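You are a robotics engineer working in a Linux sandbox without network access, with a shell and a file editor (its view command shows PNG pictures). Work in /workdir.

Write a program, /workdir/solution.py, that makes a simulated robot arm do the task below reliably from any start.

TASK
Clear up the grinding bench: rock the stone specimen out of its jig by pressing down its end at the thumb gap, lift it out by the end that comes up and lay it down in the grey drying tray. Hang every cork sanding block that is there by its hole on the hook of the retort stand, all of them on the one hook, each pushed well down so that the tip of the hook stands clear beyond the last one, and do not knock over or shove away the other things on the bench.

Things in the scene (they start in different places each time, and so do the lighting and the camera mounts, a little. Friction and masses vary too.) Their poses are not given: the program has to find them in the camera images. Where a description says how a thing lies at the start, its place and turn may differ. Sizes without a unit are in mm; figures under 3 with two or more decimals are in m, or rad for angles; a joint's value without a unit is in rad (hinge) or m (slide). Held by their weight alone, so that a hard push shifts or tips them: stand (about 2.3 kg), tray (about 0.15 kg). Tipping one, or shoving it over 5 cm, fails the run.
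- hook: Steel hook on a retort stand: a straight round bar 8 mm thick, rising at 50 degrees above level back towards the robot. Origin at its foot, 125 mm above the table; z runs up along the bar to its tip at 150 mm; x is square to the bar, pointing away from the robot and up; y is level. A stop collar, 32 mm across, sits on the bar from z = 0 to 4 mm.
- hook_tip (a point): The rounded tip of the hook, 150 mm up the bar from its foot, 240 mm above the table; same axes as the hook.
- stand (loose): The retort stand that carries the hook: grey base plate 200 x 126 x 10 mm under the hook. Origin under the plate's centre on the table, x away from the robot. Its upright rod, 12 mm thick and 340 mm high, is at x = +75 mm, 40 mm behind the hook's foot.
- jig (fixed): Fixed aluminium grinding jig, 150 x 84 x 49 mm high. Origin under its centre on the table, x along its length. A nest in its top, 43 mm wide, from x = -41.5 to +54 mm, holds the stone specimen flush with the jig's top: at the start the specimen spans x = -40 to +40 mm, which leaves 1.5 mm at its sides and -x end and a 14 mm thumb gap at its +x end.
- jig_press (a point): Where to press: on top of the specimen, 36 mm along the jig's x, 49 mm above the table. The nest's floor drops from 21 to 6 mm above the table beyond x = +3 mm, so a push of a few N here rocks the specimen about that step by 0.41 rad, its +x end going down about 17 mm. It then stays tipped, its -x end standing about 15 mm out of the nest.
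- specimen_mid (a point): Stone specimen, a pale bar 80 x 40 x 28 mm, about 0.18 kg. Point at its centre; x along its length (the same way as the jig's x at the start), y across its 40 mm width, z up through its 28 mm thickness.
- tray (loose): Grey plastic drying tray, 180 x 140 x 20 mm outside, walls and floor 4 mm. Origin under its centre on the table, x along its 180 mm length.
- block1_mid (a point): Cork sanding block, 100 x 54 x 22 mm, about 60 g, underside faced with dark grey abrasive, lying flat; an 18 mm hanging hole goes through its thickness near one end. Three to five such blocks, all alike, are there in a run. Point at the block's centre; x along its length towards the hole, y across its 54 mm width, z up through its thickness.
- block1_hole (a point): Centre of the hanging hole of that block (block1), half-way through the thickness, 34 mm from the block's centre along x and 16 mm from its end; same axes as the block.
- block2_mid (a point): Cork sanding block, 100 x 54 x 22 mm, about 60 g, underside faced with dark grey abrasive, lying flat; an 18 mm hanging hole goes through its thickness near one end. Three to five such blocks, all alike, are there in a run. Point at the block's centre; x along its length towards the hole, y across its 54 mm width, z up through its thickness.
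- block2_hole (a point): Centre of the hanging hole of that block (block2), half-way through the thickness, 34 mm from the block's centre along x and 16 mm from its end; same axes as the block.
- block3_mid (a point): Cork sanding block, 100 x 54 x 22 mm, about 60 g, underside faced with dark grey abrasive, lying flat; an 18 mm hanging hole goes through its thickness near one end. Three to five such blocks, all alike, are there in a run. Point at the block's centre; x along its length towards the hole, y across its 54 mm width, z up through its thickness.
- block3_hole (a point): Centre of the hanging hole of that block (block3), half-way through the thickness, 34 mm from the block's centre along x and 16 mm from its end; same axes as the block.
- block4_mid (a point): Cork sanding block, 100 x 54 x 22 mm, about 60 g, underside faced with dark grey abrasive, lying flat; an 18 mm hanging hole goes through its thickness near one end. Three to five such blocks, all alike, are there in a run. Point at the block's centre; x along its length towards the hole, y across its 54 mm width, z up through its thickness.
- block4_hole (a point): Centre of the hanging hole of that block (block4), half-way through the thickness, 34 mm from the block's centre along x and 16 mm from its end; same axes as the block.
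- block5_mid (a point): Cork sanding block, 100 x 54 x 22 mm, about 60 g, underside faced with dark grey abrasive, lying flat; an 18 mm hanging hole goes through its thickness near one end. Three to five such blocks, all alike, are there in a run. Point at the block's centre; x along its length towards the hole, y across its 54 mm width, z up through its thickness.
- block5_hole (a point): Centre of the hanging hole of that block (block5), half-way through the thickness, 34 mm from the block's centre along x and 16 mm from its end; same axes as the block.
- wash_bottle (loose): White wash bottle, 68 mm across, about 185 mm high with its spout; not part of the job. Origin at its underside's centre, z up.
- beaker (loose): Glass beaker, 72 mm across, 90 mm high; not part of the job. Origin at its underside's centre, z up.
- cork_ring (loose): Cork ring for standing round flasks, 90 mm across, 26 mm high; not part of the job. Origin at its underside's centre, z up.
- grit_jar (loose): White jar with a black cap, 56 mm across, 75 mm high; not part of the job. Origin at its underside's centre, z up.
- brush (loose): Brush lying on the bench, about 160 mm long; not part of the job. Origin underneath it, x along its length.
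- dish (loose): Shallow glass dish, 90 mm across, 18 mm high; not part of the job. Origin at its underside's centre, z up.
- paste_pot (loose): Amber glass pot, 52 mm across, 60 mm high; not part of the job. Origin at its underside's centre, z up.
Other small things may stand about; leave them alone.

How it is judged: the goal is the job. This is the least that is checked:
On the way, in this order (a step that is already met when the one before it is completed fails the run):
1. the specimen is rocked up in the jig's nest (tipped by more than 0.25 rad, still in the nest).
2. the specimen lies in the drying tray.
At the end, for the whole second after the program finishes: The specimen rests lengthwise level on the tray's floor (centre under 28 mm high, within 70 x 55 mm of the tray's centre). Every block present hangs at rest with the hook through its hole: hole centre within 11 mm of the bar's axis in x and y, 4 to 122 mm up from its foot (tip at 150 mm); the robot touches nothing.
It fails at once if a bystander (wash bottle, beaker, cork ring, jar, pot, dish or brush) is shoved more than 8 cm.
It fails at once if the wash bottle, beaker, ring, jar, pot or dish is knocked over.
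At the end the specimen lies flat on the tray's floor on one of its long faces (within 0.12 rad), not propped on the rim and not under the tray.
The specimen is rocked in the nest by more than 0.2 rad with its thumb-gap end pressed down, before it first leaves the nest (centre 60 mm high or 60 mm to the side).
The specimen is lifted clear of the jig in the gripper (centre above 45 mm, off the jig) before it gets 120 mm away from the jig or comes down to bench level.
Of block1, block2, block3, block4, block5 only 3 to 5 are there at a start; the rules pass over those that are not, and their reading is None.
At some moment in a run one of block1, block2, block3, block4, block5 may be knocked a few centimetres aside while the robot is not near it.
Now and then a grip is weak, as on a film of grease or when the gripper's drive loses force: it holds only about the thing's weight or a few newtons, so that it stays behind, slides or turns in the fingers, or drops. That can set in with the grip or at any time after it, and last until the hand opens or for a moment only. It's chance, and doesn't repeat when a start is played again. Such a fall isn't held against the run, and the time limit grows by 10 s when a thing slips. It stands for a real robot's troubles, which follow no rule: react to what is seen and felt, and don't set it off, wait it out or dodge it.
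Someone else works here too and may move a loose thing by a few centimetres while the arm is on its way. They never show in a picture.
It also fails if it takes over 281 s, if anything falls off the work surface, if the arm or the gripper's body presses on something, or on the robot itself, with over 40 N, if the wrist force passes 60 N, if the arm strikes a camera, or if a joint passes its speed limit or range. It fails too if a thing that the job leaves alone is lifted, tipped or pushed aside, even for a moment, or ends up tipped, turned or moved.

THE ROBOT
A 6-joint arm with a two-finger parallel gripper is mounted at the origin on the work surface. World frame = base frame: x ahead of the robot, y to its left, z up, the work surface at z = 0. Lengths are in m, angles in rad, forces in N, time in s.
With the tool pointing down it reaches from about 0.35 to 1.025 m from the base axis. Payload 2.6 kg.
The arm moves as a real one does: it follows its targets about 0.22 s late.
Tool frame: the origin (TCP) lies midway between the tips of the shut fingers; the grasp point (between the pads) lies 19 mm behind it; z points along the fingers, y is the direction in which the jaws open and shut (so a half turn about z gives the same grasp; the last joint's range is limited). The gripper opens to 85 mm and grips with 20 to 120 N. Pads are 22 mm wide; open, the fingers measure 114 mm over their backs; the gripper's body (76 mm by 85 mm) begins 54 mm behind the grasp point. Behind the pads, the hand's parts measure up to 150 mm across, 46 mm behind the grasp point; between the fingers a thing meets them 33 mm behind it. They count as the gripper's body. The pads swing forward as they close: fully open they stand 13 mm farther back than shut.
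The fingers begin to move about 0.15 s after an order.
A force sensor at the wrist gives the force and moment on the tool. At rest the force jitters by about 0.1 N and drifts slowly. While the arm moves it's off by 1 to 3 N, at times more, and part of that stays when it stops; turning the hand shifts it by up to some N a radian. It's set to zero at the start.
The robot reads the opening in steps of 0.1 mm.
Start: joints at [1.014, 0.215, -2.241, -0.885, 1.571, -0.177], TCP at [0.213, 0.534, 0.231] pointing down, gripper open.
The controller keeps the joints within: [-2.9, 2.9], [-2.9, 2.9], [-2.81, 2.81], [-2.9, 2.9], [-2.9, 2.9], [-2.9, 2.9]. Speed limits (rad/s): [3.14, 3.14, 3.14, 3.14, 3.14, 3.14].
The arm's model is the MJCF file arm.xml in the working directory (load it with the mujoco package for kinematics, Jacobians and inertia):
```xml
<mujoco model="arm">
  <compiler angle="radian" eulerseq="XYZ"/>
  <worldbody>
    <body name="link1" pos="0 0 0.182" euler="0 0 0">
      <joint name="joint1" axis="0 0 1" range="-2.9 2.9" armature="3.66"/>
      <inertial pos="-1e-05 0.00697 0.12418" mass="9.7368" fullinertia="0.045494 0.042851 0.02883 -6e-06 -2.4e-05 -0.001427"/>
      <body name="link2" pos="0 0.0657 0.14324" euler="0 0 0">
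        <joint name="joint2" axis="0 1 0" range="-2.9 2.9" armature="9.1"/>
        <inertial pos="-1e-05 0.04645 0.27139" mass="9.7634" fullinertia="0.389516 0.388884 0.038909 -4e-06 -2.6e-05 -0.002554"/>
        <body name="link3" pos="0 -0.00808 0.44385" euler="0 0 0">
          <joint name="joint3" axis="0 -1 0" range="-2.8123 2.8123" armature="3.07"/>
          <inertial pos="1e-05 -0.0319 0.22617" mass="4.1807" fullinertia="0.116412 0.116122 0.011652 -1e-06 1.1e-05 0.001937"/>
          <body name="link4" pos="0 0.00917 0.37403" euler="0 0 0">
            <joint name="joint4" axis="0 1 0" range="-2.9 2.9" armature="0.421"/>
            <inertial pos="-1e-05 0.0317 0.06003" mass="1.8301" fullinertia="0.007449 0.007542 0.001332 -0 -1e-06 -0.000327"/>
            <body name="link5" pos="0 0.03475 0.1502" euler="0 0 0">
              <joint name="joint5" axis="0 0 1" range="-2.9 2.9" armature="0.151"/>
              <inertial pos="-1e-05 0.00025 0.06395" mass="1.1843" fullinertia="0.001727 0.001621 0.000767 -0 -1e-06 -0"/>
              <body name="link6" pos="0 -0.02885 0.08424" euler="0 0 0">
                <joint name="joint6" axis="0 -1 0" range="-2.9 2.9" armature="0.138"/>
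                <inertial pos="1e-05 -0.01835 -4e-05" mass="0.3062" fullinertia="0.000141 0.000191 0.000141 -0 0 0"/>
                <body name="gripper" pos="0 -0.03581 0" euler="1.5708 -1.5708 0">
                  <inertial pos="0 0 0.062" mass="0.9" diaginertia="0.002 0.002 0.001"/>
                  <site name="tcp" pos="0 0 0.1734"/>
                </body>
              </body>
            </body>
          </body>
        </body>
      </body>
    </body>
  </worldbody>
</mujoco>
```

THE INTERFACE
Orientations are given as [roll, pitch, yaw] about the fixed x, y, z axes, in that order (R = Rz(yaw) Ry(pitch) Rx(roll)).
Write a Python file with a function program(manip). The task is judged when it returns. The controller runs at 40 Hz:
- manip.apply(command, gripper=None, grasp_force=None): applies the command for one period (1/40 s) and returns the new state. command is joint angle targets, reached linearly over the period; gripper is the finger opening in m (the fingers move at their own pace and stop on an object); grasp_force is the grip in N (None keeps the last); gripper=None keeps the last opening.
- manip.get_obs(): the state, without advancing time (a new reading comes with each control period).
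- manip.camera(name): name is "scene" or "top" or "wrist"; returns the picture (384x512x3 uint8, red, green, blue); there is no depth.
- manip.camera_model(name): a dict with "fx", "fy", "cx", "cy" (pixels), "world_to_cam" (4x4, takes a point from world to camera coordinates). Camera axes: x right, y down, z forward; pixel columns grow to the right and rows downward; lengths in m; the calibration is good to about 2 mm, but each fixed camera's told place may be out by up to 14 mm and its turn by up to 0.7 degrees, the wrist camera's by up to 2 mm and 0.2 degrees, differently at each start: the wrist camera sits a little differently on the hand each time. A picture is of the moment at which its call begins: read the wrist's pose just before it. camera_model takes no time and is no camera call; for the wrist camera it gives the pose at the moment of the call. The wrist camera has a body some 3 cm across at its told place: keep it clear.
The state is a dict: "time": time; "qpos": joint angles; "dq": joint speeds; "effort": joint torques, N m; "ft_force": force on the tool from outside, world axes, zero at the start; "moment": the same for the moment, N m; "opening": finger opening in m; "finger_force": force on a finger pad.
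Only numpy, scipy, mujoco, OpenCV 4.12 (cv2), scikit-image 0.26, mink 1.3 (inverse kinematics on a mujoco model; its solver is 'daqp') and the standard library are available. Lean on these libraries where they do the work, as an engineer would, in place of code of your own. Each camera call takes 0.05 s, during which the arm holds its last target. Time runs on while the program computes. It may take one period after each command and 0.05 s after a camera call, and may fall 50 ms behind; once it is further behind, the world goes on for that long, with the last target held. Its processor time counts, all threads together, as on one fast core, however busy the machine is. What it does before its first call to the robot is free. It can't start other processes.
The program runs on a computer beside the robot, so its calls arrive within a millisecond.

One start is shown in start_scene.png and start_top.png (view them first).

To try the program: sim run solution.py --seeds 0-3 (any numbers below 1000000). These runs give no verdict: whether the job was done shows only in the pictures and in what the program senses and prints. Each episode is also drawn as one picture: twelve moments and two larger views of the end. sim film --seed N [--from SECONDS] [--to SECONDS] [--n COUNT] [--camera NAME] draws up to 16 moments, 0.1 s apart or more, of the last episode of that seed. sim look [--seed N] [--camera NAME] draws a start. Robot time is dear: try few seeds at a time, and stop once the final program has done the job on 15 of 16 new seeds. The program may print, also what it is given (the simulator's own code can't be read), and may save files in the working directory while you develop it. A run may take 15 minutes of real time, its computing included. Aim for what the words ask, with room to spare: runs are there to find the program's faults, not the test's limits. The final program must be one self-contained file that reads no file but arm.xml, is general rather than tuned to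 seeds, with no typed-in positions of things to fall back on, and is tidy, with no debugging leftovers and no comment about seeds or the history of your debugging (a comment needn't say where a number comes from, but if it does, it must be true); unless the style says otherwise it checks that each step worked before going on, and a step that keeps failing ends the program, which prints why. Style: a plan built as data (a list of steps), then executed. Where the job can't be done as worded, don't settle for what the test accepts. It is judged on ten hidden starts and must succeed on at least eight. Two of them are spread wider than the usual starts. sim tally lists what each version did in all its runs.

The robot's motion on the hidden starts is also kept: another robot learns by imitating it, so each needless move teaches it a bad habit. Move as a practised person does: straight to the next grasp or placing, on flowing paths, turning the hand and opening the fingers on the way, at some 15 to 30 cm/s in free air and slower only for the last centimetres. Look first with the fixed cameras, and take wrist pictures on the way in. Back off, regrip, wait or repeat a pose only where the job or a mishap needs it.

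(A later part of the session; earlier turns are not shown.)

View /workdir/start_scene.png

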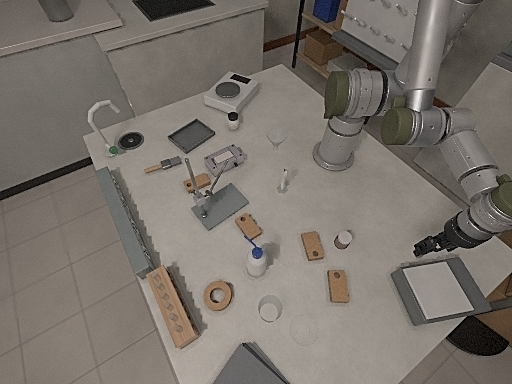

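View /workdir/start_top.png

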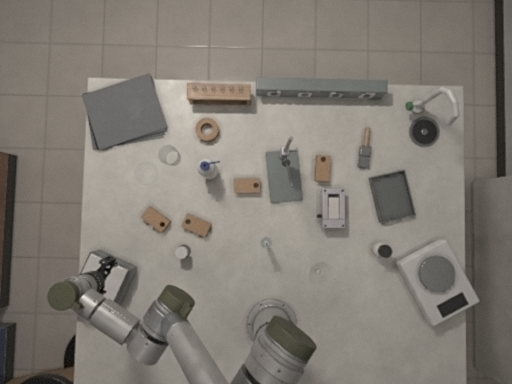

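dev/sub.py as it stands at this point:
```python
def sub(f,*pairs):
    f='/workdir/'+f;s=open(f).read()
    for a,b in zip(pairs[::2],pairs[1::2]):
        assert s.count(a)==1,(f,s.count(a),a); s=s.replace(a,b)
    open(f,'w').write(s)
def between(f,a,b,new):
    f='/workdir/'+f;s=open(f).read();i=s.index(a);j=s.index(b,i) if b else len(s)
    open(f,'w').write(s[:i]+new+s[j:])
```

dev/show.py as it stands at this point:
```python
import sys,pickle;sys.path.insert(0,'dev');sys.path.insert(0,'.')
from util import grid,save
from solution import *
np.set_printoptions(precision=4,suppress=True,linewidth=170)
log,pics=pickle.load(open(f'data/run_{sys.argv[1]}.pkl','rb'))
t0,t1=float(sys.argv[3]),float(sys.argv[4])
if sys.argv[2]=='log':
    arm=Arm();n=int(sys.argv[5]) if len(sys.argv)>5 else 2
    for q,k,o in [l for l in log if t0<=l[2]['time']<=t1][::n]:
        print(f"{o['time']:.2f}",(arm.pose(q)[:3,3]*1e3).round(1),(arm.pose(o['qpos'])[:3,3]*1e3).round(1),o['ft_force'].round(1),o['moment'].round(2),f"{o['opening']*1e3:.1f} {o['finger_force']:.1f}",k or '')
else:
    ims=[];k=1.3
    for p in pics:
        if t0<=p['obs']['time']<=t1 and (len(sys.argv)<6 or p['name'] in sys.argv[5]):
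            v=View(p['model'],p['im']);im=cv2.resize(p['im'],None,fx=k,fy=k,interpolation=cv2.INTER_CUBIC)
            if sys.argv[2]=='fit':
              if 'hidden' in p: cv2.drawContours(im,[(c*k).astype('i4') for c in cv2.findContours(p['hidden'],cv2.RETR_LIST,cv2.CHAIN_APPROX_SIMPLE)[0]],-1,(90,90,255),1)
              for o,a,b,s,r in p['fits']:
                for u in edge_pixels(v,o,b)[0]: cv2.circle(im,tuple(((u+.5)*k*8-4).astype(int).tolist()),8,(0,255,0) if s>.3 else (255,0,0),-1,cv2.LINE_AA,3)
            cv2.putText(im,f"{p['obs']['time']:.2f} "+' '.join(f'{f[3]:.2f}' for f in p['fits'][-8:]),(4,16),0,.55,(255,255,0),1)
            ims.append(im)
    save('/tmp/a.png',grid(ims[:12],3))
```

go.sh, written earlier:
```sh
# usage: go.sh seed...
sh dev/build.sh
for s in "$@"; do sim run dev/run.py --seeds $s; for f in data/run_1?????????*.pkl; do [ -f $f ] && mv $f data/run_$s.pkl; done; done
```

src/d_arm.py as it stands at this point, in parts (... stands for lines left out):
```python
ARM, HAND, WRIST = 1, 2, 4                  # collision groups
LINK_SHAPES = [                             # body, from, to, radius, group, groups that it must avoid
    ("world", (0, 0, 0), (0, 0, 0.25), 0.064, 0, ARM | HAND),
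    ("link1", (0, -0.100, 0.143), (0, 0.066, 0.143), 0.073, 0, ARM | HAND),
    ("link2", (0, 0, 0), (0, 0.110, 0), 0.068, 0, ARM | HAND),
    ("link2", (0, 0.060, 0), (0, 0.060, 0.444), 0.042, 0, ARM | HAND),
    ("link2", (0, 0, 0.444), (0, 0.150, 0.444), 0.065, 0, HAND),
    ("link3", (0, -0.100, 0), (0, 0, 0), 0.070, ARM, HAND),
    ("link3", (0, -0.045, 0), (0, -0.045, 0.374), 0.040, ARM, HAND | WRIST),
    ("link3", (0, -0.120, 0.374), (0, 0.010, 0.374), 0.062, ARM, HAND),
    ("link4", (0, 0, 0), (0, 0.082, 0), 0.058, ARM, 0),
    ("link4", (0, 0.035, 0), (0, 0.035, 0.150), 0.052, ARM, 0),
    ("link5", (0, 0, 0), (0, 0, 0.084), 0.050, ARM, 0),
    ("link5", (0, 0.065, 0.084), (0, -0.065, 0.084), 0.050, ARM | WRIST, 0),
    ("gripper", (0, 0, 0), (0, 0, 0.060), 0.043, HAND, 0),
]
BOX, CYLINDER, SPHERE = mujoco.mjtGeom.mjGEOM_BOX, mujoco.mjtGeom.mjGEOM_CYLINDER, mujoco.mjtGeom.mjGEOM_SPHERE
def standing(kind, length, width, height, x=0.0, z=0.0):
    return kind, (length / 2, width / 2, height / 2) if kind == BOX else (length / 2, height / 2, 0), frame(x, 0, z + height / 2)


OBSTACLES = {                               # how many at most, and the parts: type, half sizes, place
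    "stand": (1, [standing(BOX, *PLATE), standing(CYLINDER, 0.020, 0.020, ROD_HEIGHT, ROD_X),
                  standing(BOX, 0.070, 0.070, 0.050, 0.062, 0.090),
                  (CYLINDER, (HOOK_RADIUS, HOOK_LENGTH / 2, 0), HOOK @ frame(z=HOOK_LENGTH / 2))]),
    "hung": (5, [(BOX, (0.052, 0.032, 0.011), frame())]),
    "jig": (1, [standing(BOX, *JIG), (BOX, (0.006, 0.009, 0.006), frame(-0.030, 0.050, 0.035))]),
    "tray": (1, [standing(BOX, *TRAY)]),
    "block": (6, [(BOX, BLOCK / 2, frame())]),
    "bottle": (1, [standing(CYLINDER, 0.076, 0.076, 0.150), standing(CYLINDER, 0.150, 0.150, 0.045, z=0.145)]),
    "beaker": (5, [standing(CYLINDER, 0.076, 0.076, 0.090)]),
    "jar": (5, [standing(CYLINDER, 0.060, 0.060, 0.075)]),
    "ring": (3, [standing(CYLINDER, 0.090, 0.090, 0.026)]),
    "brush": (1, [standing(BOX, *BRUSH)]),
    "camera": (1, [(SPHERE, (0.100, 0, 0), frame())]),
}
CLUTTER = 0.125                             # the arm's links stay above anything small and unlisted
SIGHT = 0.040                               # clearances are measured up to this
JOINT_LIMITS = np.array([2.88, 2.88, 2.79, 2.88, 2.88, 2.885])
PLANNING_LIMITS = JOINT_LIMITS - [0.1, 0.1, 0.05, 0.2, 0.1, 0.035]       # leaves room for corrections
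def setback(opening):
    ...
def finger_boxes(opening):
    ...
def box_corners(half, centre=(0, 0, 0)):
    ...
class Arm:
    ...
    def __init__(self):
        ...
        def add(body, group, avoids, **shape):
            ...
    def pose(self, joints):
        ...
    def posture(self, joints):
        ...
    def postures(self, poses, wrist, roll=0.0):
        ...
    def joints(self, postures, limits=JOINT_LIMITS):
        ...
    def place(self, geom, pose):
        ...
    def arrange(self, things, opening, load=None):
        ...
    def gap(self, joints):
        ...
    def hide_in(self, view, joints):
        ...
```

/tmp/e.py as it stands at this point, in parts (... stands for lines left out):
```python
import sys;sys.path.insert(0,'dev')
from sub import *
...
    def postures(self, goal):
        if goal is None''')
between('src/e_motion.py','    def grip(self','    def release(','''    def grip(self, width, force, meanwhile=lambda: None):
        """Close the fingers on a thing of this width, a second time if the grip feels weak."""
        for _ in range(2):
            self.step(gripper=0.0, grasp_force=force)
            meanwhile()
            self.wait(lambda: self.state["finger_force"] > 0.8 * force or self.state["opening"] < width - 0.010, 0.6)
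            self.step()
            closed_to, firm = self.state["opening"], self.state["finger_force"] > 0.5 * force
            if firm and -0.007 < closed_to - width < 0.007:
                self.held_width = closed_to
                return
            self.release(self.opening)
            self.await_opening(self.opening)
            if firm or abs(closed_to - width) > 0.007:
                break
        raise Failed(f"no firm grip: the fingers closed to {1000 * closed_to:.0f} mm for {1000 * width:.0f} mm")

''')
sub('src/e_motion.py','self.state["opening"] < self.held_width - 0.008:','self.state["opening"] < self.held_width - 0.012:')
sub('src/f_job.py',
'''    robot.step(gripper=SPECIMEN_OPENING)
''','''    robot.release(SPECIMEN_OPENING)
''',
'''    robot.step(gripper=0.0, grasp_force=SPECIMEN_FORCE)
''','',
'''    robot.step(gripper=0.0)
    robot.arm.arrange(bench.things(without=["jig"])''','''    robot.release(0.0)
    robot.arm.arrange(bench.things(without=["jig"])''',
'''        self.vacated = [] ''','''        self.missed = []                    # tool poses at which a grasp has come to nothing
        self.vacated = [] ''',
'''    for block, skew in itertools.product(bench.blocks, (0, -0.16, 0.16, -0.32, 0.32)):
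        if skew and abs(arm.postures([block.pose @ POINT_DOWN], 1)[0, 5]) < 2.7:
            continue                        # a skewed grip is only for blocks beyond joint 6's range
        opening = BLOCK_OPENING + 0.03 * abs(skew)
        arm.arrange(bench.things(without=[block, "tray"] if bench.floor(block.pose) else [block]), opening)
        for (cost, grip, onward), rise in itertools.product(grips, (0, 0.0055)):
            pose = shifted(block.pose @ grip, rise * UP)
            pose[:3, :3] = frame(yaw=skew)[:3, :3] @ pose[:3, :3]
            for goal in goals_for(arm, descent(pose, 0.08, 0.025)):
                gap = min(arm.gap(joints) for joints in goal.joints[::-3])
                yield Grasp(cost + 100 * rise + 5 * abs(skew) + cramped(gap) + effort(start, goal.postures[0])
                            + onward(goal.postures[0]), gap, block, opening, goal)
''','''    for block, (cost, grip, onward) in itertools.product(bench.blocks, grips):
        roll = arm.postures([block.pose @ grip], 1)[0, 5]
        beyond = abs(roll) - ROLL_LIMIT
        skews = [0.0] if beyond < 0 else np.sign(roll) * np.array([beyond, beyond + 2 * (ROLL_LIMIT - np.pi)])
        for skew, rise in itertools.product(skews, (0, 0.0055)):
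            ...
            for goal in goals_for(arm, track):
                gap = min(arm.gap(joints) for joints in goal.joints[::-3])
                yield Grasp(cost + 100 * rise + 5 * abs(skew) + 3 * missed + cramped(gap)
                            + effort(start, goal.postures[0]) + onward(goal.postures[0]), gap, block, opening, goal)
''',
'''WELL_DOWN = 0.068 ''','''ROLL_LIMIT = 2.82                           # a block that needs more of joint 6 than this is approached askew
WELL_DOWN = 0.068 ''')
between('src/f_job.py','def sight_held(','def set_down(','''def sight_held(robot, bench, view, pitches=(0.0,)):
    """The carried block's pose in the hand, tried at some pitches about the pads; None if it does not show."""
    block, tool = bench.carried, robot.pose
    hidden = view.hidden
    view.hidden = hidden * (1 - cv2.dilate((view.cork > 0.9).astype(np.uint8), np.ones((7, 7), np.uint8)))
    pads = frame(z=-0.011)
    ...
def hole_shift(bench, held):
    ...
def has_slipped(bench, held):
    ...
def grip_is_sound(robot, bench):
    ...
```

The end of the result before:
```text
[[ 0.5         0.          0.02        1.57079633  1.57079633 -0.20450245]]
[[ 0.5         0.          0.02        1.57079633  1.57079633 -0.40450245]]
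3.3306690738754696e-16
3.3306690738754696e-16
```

```bash
cd /workdir && cat > /tmp/e.py <<'E'
import sys;sys.path.insert(0,'dev')
from sub import *
sub('src/d_arm.py','''    "tray": (1, [standing(BOX, *TRAY)]),
''','''    "tray": (1, [(BOX, (TRAY[0] / 2, 0.002, 0.010), frame(0, side * 0.068, 0.010)) for side in (1, -1)]
             + [(BOX, (0.002, TRAY[1] / 2, 0.010), frame(side * 0.088, 0, 0.010)) for side in (1, -1)]),
''')
sub('src/f_job.py','for skew, rise in itertools.product(skews, (0, 0.0055)):','for skew, rise in itertools.product([s for s in skews if abs(s) < 0.4], (0, 0.0055)):')
E
python /tmp/e.py; sh dev/go.sh 1 4
```

```text
seed 1: ran (52.25 s, 1.93 s of it while the program computed)
  peaks (forces smoothed over 0.04 s; joint_speed as a share of its limit): {'wrist_N': 13.53, 'joint_speed': 0.64}; upsets: ['block3 knocked at 44.5 s']
  printed:
    0.05 rock the specimen
    5.77 grip the specimen
    7.17 lay the specimen in the tray
         laid 0.75 [0.005 0.002 0.018]
    10.17 pick block 1
         gap 0.0203 False 1
         block [-0.0003  0.0014  0.    ] 0.02
         block [0.0002 0.0002 0.    ] 0.006
         scene [0. 0.] 0.69 [-0.0002 -0.0004] 0.69
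         held [0.0004 0.0009 0.    ] 0.0008 -0.001 -0.025 0.62
    13.33 hang block 1
         held [-0.0002 -0.0002  0.    ] 0.0004 -0.004 -0.004 0.64
         held [ 0.      0.0001 -0.    ] 0.0007 -0.001 0.001 0.63
         hook [0.0029 0.0061 0.    ] 0.54 0.59
         held [ 0. -0. -0.] 0.0006 -0.003 -0.001 0.64
         scene [0. 0.] 0.68 [0. 0.] 0.68
         held [ 0.0001 -0.      0.    ] -0.0 -0.012 -0.002 0.65
         hung 0.0646 0.015 False False 1 [-0.04  0.96 -2.38 -2.29  1.69 -0.24]
    17.56 pick block 2
         gap 0.0215 False 1
         block [-0.0016  0.0064  0.    ] 0.003
         block [ 0.001  -0.0008  0.    ] 0.001
         scene [-0.0006  0.0004] 0.7 [-0.0004  0.0002] 0.7
         held [ 0.0019  0.001  -0.    ] 0.0008 0.006 -0.022 0.62
    20.71 hang block 2
         held [ 0.      0.0001 -0.    ] -0.0004 -0.012 -0.0 0.65
         held [-0.0001  0.0001 -0.    ] -0.0002 -0.007 0.003 0.66
         held [-0.0005 -0.0001 -0.    ] 0.0007 0.016 -0.003 0.63
         scene [-0.0001  0.0005] 0.7 [-0.0001  0.0003] 0.7
         held [ 0.0001 -0.      0.    ] -0.0007 -0.027 0.001 0.65
         hung 0.0659 0.037 False False 1 [-0.05  1.03 -2.37 -2.42  1.71 -0.23]
    24.56 pick block 3
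         gap 0.0217 False 1
         block [0.0006 0.0063 0.    ] 0.03
         block [-0.0006 -0.0001  0.    ] 0.002
         scene [-0.0001  0.0005] 0.65 [-0.0004  0.0002] 0.65
         held [0.0008 0.0008 0.    ] 0.0014 0.013 -0.021 0.6
    28.18 hang block 3
         held [-0.      0.0002  0.    ] 0.0003 -0.001 0.002 0.67
         held [-0.0008 -0.      0.    ] 0.0006 0.02 -0.001 0.64
         held [-0.0007  0.0001  0.    ] 0.0007 0.023 0.002 0.58
         scene [-0.0001  0.0005] 0.67 [-0.0001  0.0003] 0.67
         held [-0.0007  0.0001 -0.    ] 0.0006 0.019 0.003 0.61
         hung 0.0686 0.059 False False 1 [-0.05  0.95 -2.39 -2.29  1.69 -0.24]
    32.55 pick block 4
         gap 0.0236 False 1
         block [-0.0017  0.0008  0.    ] 0.019
         block [ 0.0005 -0.0004  0.    ] 0.002
         scene [-0.0006  0.0004] 0.66 [-0.0005  0.0005] 0.67
         held [-0.0002  0.0026 -0.    ] 0.0006 -0.005 0.005 0.63
    36.34 hang block 4
         held [-0.0002 -0.0001  0.    ] 0.0002 -0.009 -0.004 0.64
         held [-0.0002 -0.      0.    ] 0.0005 -0.001 0.004 0.55
         hook [-0.0009  0.0002  0.    ] 0.39 0.36
         held [-0.0014  0.      0.    ] 0.0002 0.019 -0.003 0.58
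         scene [-0.0001  0.0005] 0.65 [-0.0001  0.0003] 0.65
         held [ 0.0016  0.0024 -0.    ] 0.0038 0.055 0.044 0.42
         hung 0.0768 0.081 False False 1 [-0.05  0.93 -2.42 -2.29  1.69 -0.2 ]
    41.04 pick block 5
         gap 0.0234 False 1
         block [-0.001   0.0024  0.    ] 0.002
         block [-0.0002 -0.0006  0.    ] 0.001
         scene [-0.0006  0.0004] 0.63 [-0.0004  0.0006] 0.64
         held [ 0.     -0.0021 -0.    ] -0.0002 -0.015 -0.066 0.62
    45.07 hang block 5
         held [-0.0003 -0.0003 -0.    ] -0.0004 -0.007 -0.003 0.64
         held [-0.0006  0.0004 -0.    ] -0.0003 0.008 0.008 0.59
         held [-0.0001 -0.0005 -0.    ] -0.0002 0.011 -0.012 0.61
         scene [-0.0001  0.0005] 0.62 [-0.0004  0.0006] 0.62
         hung 0.0996 0.103 True False 1 [-0.05  0.89 -2.47 -2.31  1.68 -0.26]
    49.49 press the blocks down
    49.49 clear the bench
    Done: the specimen is in the tray and 5 blocks are on the hook.
seed 1 drawn, picture: /workdir/pics/film_33_1.png
1 run
seed 4: ran (57.32 s, 1.99 s of it while the program computed)
  peaks (forces smoothed over 0.04 s; joint_speed as a share of its limit): {'wrist_N': 16.02, 'joint_speed': 0.64}
  printed:
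    0.05 rock the specimen
    5.93 grip the specimen
    7.38 lay the specimen in the tray
         laid 0.75 [0.006 0.002 0.018]
    10.33 pick block 1
         gap 0.029 False 1
         block [-0.0056  0.0009  0.    ] 0.005
         block [0.0002 0.0002 0.    ] 0.001
         scene [-0.0011 -0.0003] 0.65 [-0.0012 -0.0008] 0.64
         held [ 0.0011  0.0003 -0.    ] -0.0018 -0.011 -0.011 0.65
    13.6 hang block 1
         held [-0.0002  0.0001 -0.    ] -0.0022 -0.013 0.008 0.66
         hook [-0.0029  0.0004  0.    ] 0.42 0.48
         held [ 0.     -0.0001  0.    ] -0.0023 -0.014 -0.002 0.64
         hook [ 0.0011  0.0012 -0.    ] 0.45 0.56
         held [ 0.0004  0.0003 -0.    ] -0.0027 -0.024 0.005 0.68
         scene [-0.0005  0.0001] 0.63 [-0.001   0.0002] 0.63
         held [ 0.0004  0.0003 -0.    ] -0.0026 -0.023 0.004 0.68
         hung 0.0644 0.015 False False 1 [-0.17  1.03 -2.34 -2.41  1.57 -0.01]
    17.5 pick block 2
         gap 0.04 False 1
         block [-0.0048 -0.0019  0.    ] 0.0
         block [-0.0001 -0.0001  0.    ] 0.006
         scene [0. 0.] 0.6 [0. 0.] 0.6
         held [-0.0002  0.0003  0.    ] -0.0013 -0.0 -0.01 0.64
    21.08 hang block 2
    22.4 s, hang block 2: it slipped out of the fingers
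    22.38 pick block 2
         gap 0.04 False 1
         block [-0.0016  0.0003  0.    ] 0.001
         block [-0.0002  0.0001  0.    ] 0.002
         scene [-0.0006 -0.0004] 0.6 [0. 0.] 0.6
         held [-0.      0.0003 -0.    ] -0.0013 -0.001 -0.013 0.63
    26.32 hang block 2
         held [-0.0006 -0.     -0.    ] -0.001 0.011 -0.007 0.65
         held [ 0.      0.0002 -0.    ] -0.0008 0.014 0.003 0.59
         hook [ 0.0009 -0.0009  0.    ] 0.56 0.62
         held [ 0.     -0.0003 -0.    ] -0.0014 0.002 -0.004 0.68
         scene [-0.0014  0.0007] 0.64 [-0.0008  0.0012] 0.64
         held [ 0.0011 -0.0007 -0.    ] -0.0018 -0.016 -0.006 0.65
         hung 0.066 0.037 False False 1 [-0.17  0.96 -2.36 -2.28  1.57 -0.01]
    30.49 pick block 3
         gap 0.0069 False 1
         block [-0.0128  0.0058  0.    ] 0.017
         scene [-0.0004  0.0006] 0.66 [-0.0008  0.0012] 0.66
         held [0.0018 0.0006 0.    ] -0.0016 -0.008 -0.01 0.67
    34.25 hang block 3
         held [-0.0003 -0.0002  0.    ] -0.0012 0.007 -0.007 0.67
         held [ 0.0003  0.0001 -0.    ] -0.0011 0.005 -0.007 0.62
         hook [-0.0018  0.0035 -0.    ] 0.44 0.52
         held [-0.0004 -0.0002  0.    ] -0.0014 0.004 -0.01 0.66
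         scene [-0.0013  0.0012] 0.64 [-0.0008  0.0012] 0.63
         held [-0.0022 -0.0002  0.    ] -0.0016 0.019 -0.007 0.65
         hung 0.0686 0.059 False False 1 [-0.16  0.96 -2.37 -2.29  1.56  0.02]
    38.75 pick block 4
         gap 0.0067 False 1
         block [-0.0072  0.0037  0.    ] 0.01
         block [-0.0001  0.0002  0.    ] 0.004
         scene [-0.0008  0.0011] 0.67 [-0.0008  0.0012] 0.67
         held [ 0.0004  0.0003 -0.    ] -0.0017 -0.005 -0.01 0.67
    42.12 hang block 4
         held [0.0001 0.0003 0.    ] -0.0019 -0.004 0.001 0.63
         held [-0.0002 -0.0003  0.    ] -0.0021 -0.008 -0.008 0.62
         hook [ 0.0001  0.0004 -0.    ] 0.44 0.51
         held [-0.0002  0.0003  0.    ] -0.002 0.005 -0.002 0.67
         scene [-0.0013  0.0012] 0.64 [-0.0008  0.0012] 0.64
         hung 0.0786 0.081 True False 1 [-0.16  1.   -2.38 -2.41  1.54  0.03]
    46.37 pick block 5
         gap 0.0024 False 1
         block [-0.0118  0.0005  0.    ] 0.013
         block [-0.0003  0.0002  0.    ] 0.002
         scene [0.0008 0.0019] 0.67 [0.0002 0.0013] 0.67
         held [-0.0002  0.0011  0.    ] -0.0019 -0.005 0.003 0.62
    50.19 hang block 5
         held [0.0001 0.0001 0.    ] -0.0025 -0.022 -0.005 0.63
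         held [ 0.0001 -0.0001 -0.    ] -0.0025 -0.017 0.004 0.57
         hook [ 0.     -0.0015 -0.    ] 0.49 0.55
         held [-0.0001  0.0003 -0.    ] -0.0023 0.029 0.005 0.59
         scene [0.0002 0.0015] 0.65 [0.0002 0.0013] 0.65
         hung 0.1023 0.103 True False 1 [-0.16  0.99 -2.37 -2.49  1.55  0.03]
    54.59 press the blocks down
    54.59 clear the bench
    Done: the specimen is in the tray and 5 blocks are on the hook.
seed 4 drawn, picture: /workdir/pics/film_34_4.png
1 run
```

View /workdir/pics/film_34_4.png

```bash
cd /workdir && export OMP_NUM_THREADS=1 OPENBLAS_NUM_THREADS=1 && python dev/show.py 4 fit 30 50 wrist; python dev/show.py 4 log 36 38.8 3;  python dev/show.py 4 log 52.5 55.5 3
```

View /tmp/a.png

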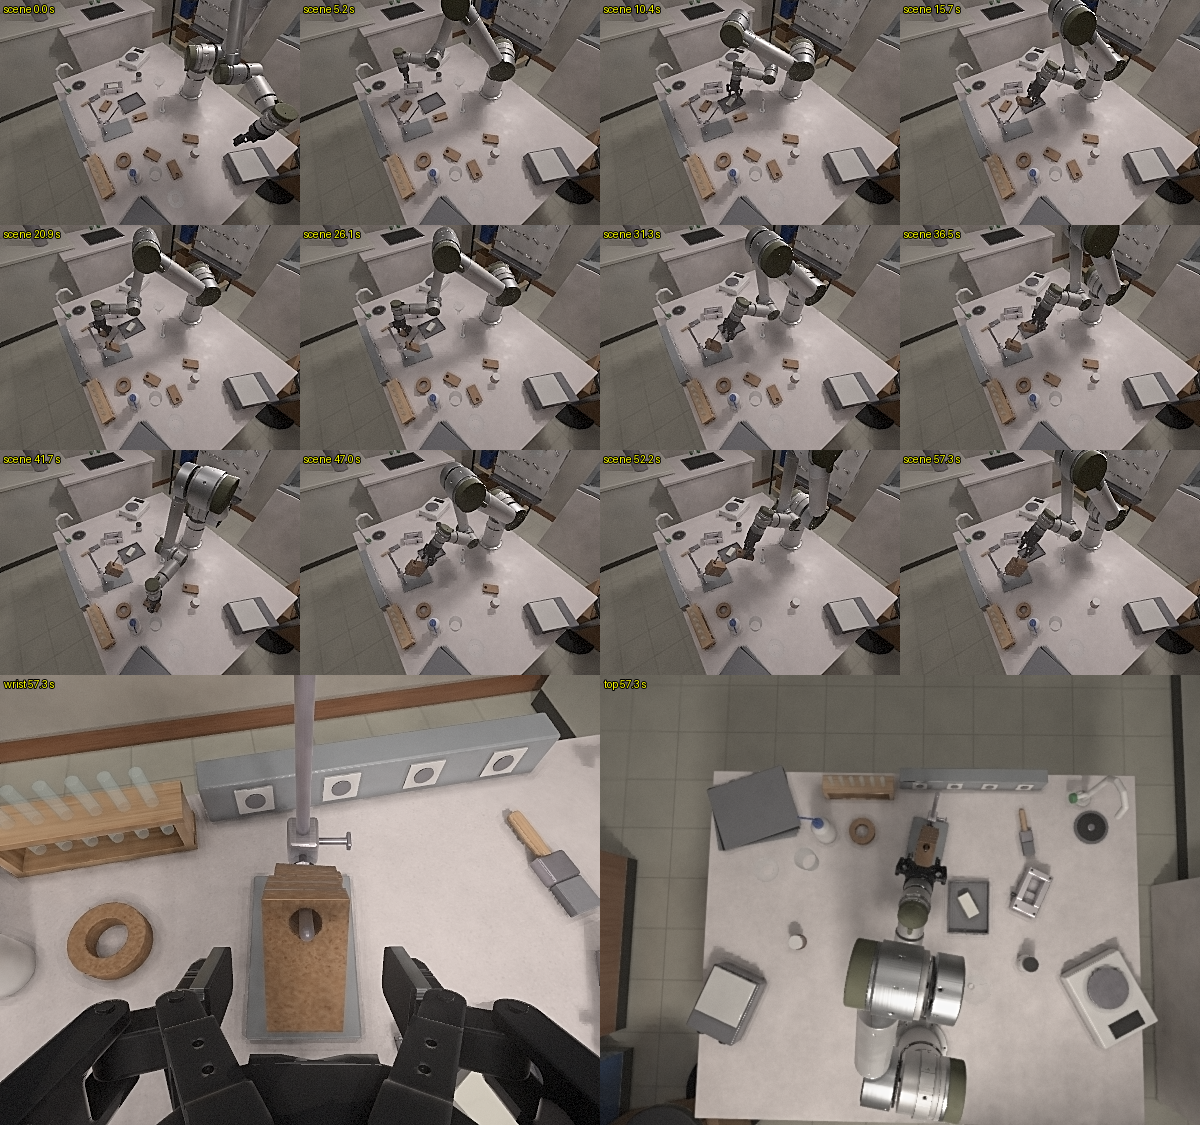

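```text
36.00 [517.2  76.  236.9] [512.8 139.3 232.9] [ 0.4 -0.3 -0.9] [0.01 0.42 0.01] 51.3 72.7 
36.12 [522.4  54.  236.7] [517.3 103.7 237.1] [-0.1  0.  -1.4] [-0.06  0.47 -0.05] 51.3 72.7 
36.20 [529.   34.2 234.1] [519.8  87.3 239.1] [-0.1  2.8 -0.6] [0.11 0.5  0.04] 51.3 72.7 
36.33 [536.1  19.9 229.3] [525.3  57.  237.8] [-0.6  1.4 -0.7] [ 0.04  0.54 -0.02] 51.3 72.7 
36.40 [542.6  12.1 223.2] [529.1  42.2 235.7] [ 0.1  0.8 -1.5] [ 0.05  0.51 -0.03] 51.3 72.7 
36.48 [547.3  10.  217.5] [534.   31.1 234. ] [0.1 2.  0.8] [0.1  0.47 0.  ] 51.3 72.7 
36.65 [549.6  10.5 214.1] [544.8  16.1 221.4] [ 0.7  1.4 -1.2] [0.11 0.48 0.  ] 51.3 72.7 
36.73 [550.7  11.1 212.3] [547.   14.2 217.8] [ 0.5  1.7 -1.6] [0.13 0.47 0.01] 51.3 72.7 
36.80 [552.5  10.7 210.2] [548.4  13.  215.7] [ 0.1  1.6 -0.7] [0.13 0.48 0.01] 51.3 72.7 
36.88 [554.4  10.2 207.9] [549.8  12.2 213.9] [ 0.1  1.7 -1.6] [0.13 0.48 0.  ] 51.3 72.7 
36.95 [556.3   9.9 205.6] [551.4  11.6 211.9] [ 0.2  1.7 -0.8] [0.13 0.48 0.01] 51.3 72.7 
37.02 [558.2   9.5 203.3] [553.2  11.1 209.7] [ 0.3  1.7 -1. ] [0.12 0.48 0.01] 51.3 72.7 
37.10 [560.1   9.2 201. ] [555.   10.7 207.4] [ 0.4  1.5 -1.6] [0.14 0.49 0.01] 51.3 72.7 
37.17 [562.    8.8 198.7] [556.8  10.2 205. ] [ 0.1  1.7 -1.4] [0.15 0.49 0.01] 51.3 72.7 
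37.25 [563.9   8.4 196.4] [558.7   9.7 202.7] [-0.3  1.4 -1. ] [0.14 0.48 0.  ] 51.3 72.7 
37.33 [565.7   8.1 194.1] [560.6   9.2 200.4] [ 0.2  1.9 -1.1] [0.14 0.48 0.01] 51.3 72.7 
37.40 [568.3   7.6 191.1] [562.5   8.7 198.1] [ 0.5  2.1 -0.9] [0.13 0.48 0.  ] 51.3 72.7 
37.48 [573.2   6.7 185. ] [564.4   8.3 195.8] [ 0.4  1.7 -1.1] [0.14 0.48 0.01] 51.3 72.7 
37.55 [579.4   5.5 177.5] [567.1   7.9 192.9] [-0.1  1.9 -0.6] [0.15 0.49 0.02] 51.3 72.7 
37.62 [585.2   4.4 170.5] [571.2   7.1 188.2] [ 0.1  1.8 -0.7] [0.13 0.48 0.  ] 51.3 72.7 
37.70 [590.9   3.3 163.6] [576.1   6.  181.9] [ 0.2  2.1 -1.2] [0.15 0.48 0.01] 51.3 72.7 
37.77 [596.5   2.2 156.7] [581.4   4.9 175.1] [ 0.6  1.6 -0.7] [0.14 0.48 0.01] 51.3 72.7 
37.85 [601.6   1.2 150.6] [586.9   3.8 168.2] [ 0.1  1.2 -0.5] [0.14 0.48 0.01] 51.3 72.7 
37.92 [605.2   0.6 146.2] [592.4   2.7 161.3] [-0.6  1.6 -1.3] [0.14 0.49 0.01] 51.3 72.7 
38.00 [608.8  -0.1 141.8] [597.4   1.7 155.1] [ 0.2  1.5 -1.7] [0.14 0.47 0.01] 51.3 72.7 
38.08 [612.6  -0.9 137.2] [601.7   0.9 149.9] [ 0.4  1.4 -1.2] [0.14 0.48 0.01] 51.3 72.7 
38.15 [616.4  -1.6 132.7] [605.7   0.2 145.3] [-0.1  1.4 -0.8] [0.14 0.48 0.  ] 51.3 72.7 
38.23 [618.9  -2.  129.7] [609.7  -0.6 141.1] [-0.   1.4 -0.3] [0.13 0.48 0.02] 51.3 72.7 
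38.30 [619.7  -2.2 128.7] [613.4  -1.3 137. ] [-0.   1.3 -1.2] [0.13 0.48 0.  ] 51.3 72.7 
38.38 [620.7  -2.4 127.5] [616.3  -1.9 133.7] [ 0.7  1.7 -1.4] [0.14 0.48 0.01] 51.3 72.7 
38.45 [621.9  -2.6 126. ] [618.2  -2.3 131.7] [ 0.2  1.7 -1. ] [0.13 0.48 0.02] 51.3 72.7 
38.52 [622.6  -2.8 125.1] [619.8  -2.6 130.3] [-0.3  1.7 -0.4] [0.14 0.47 0.01] 51.3 72.7 
38.60 [622.6  -2.8 125.1] [620.9  -2.8 128.3] [ 0.4  1.7 -1.3] [0.14 0.48 0.01] 51.3 72.7 
38.67 [622.5  -2.7 125.3] [621.7  -3.  126.9] [-0.3  1.7 -1.2] [0.13 0.49 0.01] 51.3 72.7 
52.52 [570.9   8.3 241.3] [545.4  33.2 251.3] [-0.2  1.6 -0.9] [0.14 0.57 0.03] 51.4 72.8 
52.59 [575.7   5.7 237.1] [554.8  25.1 248. ] [ 0.3  1.  -1.8] [0.12 0.59 0.01] 51.4 72.8 
52.77 [577.8   4.8 234.8] [570.3  12.  239.6] [ 0.4  1.3 -2. ] [0.14 0.61 0.01] 51.4 72.8 
52.84 [579.2   4.6 233.1] [573.4   9.3 238.2] [ 0.3  1.9 -0.9] [0.16 0.62 0.02] 51.4 72.8 
52.92 [581.2   4.  230.9] [575.6   7.7 236.8] [ 0.5  1.6 -2. ] [0.16 0.62 0.02] 51.4 72.8 
52.99 [583.1   3.6 228.7] [577.6   6.5 235.1] [ 0.7  1.7 -1.8] [0.16 0.62 0.02] 51.4 72.8 
53.07 [585.    3.3 226.3] [579.6   5.4 233. ] [ 0.2  1.2 -1.3] [0.15 0.63 0.02] 51.4 72.8 
53.14 [586.9   2.9 224. ] [581.5   4.6 230.6] [ 0.6  1.9 -1.4] [0.17 0.6  0.02] 51.4 72.8 
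53.22 [588.8   2.6 221.7] [583.5   3.9 228.2] [ 0.3  1.4 -1.4] [0.17 0.62 0.01] 51.4 72.8 
53.29 [590.6   2.2 219.4] [585.4   3.4 225.8] [ 0.3  1.3 -1.2] [0.16 0.61 0.01] 51.4 72.8 
53.37 [592.5   1.8 217.1] [587.3   2.9 223.4] [ 0.5  1.1 -1. ] [0.15 0.61 0.03] 51.4 72.8 
53.44 [594.4   1.4 214.8] [589.2   2.5 221.1] [ 0.5  1.3 -1. ] [0.16 0.61 0.01] 51.4 72.8 
53.52 [596.9   1.  211.8] [591.1   2.1 218.8] [ 0.1  1.8 -0.9] [0.16 0.61 0.02] 51.4 72.8 
53.59 [601.8  -0.  205.8] [593.1   1.7 216.4] [ 0.3  1.6 -1.2] [0.16 0.63 0.03] 51.4 72.8 
53.67 [608.   -1.2 198.3] [595.7   1.3 213.6] [-0.4  1.4 -1.2] [0.17 0.63 0.01] 51.4 72.8 
53.74 [613.8  -2.4 191.3] [599.7   0.5 209. ] [-0.1  2.3 -1.3] [0.18 0.62 0.02] 51.4 72.8 
53.82 [618.7  -3.3 185.3] [604.7  -0.6 203.1] [-0.1  1.8 -2.3] [0.18 0.63 0.02] 51.4 72.8 
53.89 [621.9  -4.  181.4] [610.   -1.7 196.9] [ 0.7  1.6 -1.1] [0.16 0.62 0.02] 51.4 72.8 
53.97 [623.4  -4.2 179.7] [614.8  -2.7 191.3] [ 0.6  1.5 -2. ] [0.15 0.64 0.02] 51.4 72.8 
54.04 [624.1  -4.4 178.8] [618.5  -3.4 186.4] [ 0.6  1.3 -1.8] [0.17 0.62 0.03] 51.4 72.8 
54.12 [625.3  -4.6 177.4] [620.9  -3.9 182.9] [ 0.3  1.4 -2. ] [0.17 0.63 0.01] 51.4 72.8 
54.19 [626.5  -4.8 175.9] [622.6  -4.1 180.9] [ 0.4  1.7 -1.9] [0.18 0.63 0.03] 51.4 72.8 
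54.27 [627.6  -5.1 174.5] [624.1  -4.4 179.2] [ 0.4  1.5 -1.5] [0.15 0.63 0.02] 51.4 72.8 
54.34 [628.8  -5.3 173. ] [625.4  -4.6 177.6] [ 0.5  1.7 -1.6] [0.17 0.63 0.02] 51.4 72.8 
54.42 [630.   -5.5 171.6] [626.7  -4.9 176.1] [-0.5  1.7 -0.7] [0.16 0.57 0.02] 51.4 73.0 
54.49 [631.1  -5.8 170.3] [628.   -5.1 175.5] [-3.1  2.   2.9] [ 0.09  0.35 -0.01] 51.4 73.3 
54.57 [629.   -5.3 175.1] [629.4  -5.4 175. ] [-5.2  2.3  6.5] [-0.    0.02 -0.05] 51.4 73.7 
54.64 [629.   -5.3 175.1] [630.3  -5.5 174.5] [-7.6  2.8  9.2] [-0.01 -0.   -0.08] 51.4 74.0 
54.72 [629.   -5.3 175.1] [630.3  -5.5 174.3] [-5.7  2.9  6.5] [ 0.03  0.07 -0.04] 51.4 73.7 
54.79 [629.   -5.3 175.1] [630.   -5.5 172.6] [-0.   1.7 -1.6] [0.16 0.59 0.02] 60.9 0.0 
54.87 [627.9  -5.1 176.4] [630.3  -5.5 173.5] [ 0.1  1.6 -0.4] [0.15 0.5  0.02] 65.0 0.0 
54.94 [624.4  -4.3 180.7] [629.9  -5.5 172.8] [ 0.5  1.4 -0.9] [0.15 0.54 0.02] 65.0 0.0 
55.02 [618.   -3.  188.5] [628.3  -5.3 172.8] [ 0.8  1.6 -1.8] [0.16 0.55 0.03] 65.0 0.0 
55.09 [609.2  -1.2 199.2] [625.2  -4.8 175.5] [ 1.5  1.4 -1.7] [0.15 0.53 0.03] 65.0 0.0 
55.17 [599.7   0.8 211.5] [620.3  -4.  181.6] [ 1.4  1.4 -2. ] [0.16 0.55 0.01] 65.0 0.0 
55.24 [598.6   1.  226.2] [613.6  -2.8 191.3] [ 0.3  1.5 -1.4] [0.16 0.52 0.02] 65.0 0.0 
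55.32 [600.4   0.7 241.4] [607.1  -1.8 203.2] [-0.9  2.3 -0.5] [0.15 0.59 0.03] 65.0 0.0 
55.39 [600.5   0.6 252.2] [603.7  -1.1 216.9] [-0.6  1.9 -0.8] [0.17 0.57 0.02] 65.0 0.0 
55.47 [600.6   0.6 258.4] [602.4  -1.  230.9] [-0.5  1.2 -0.7] [0.14 0.53 0.02] 65.0 0.0
```

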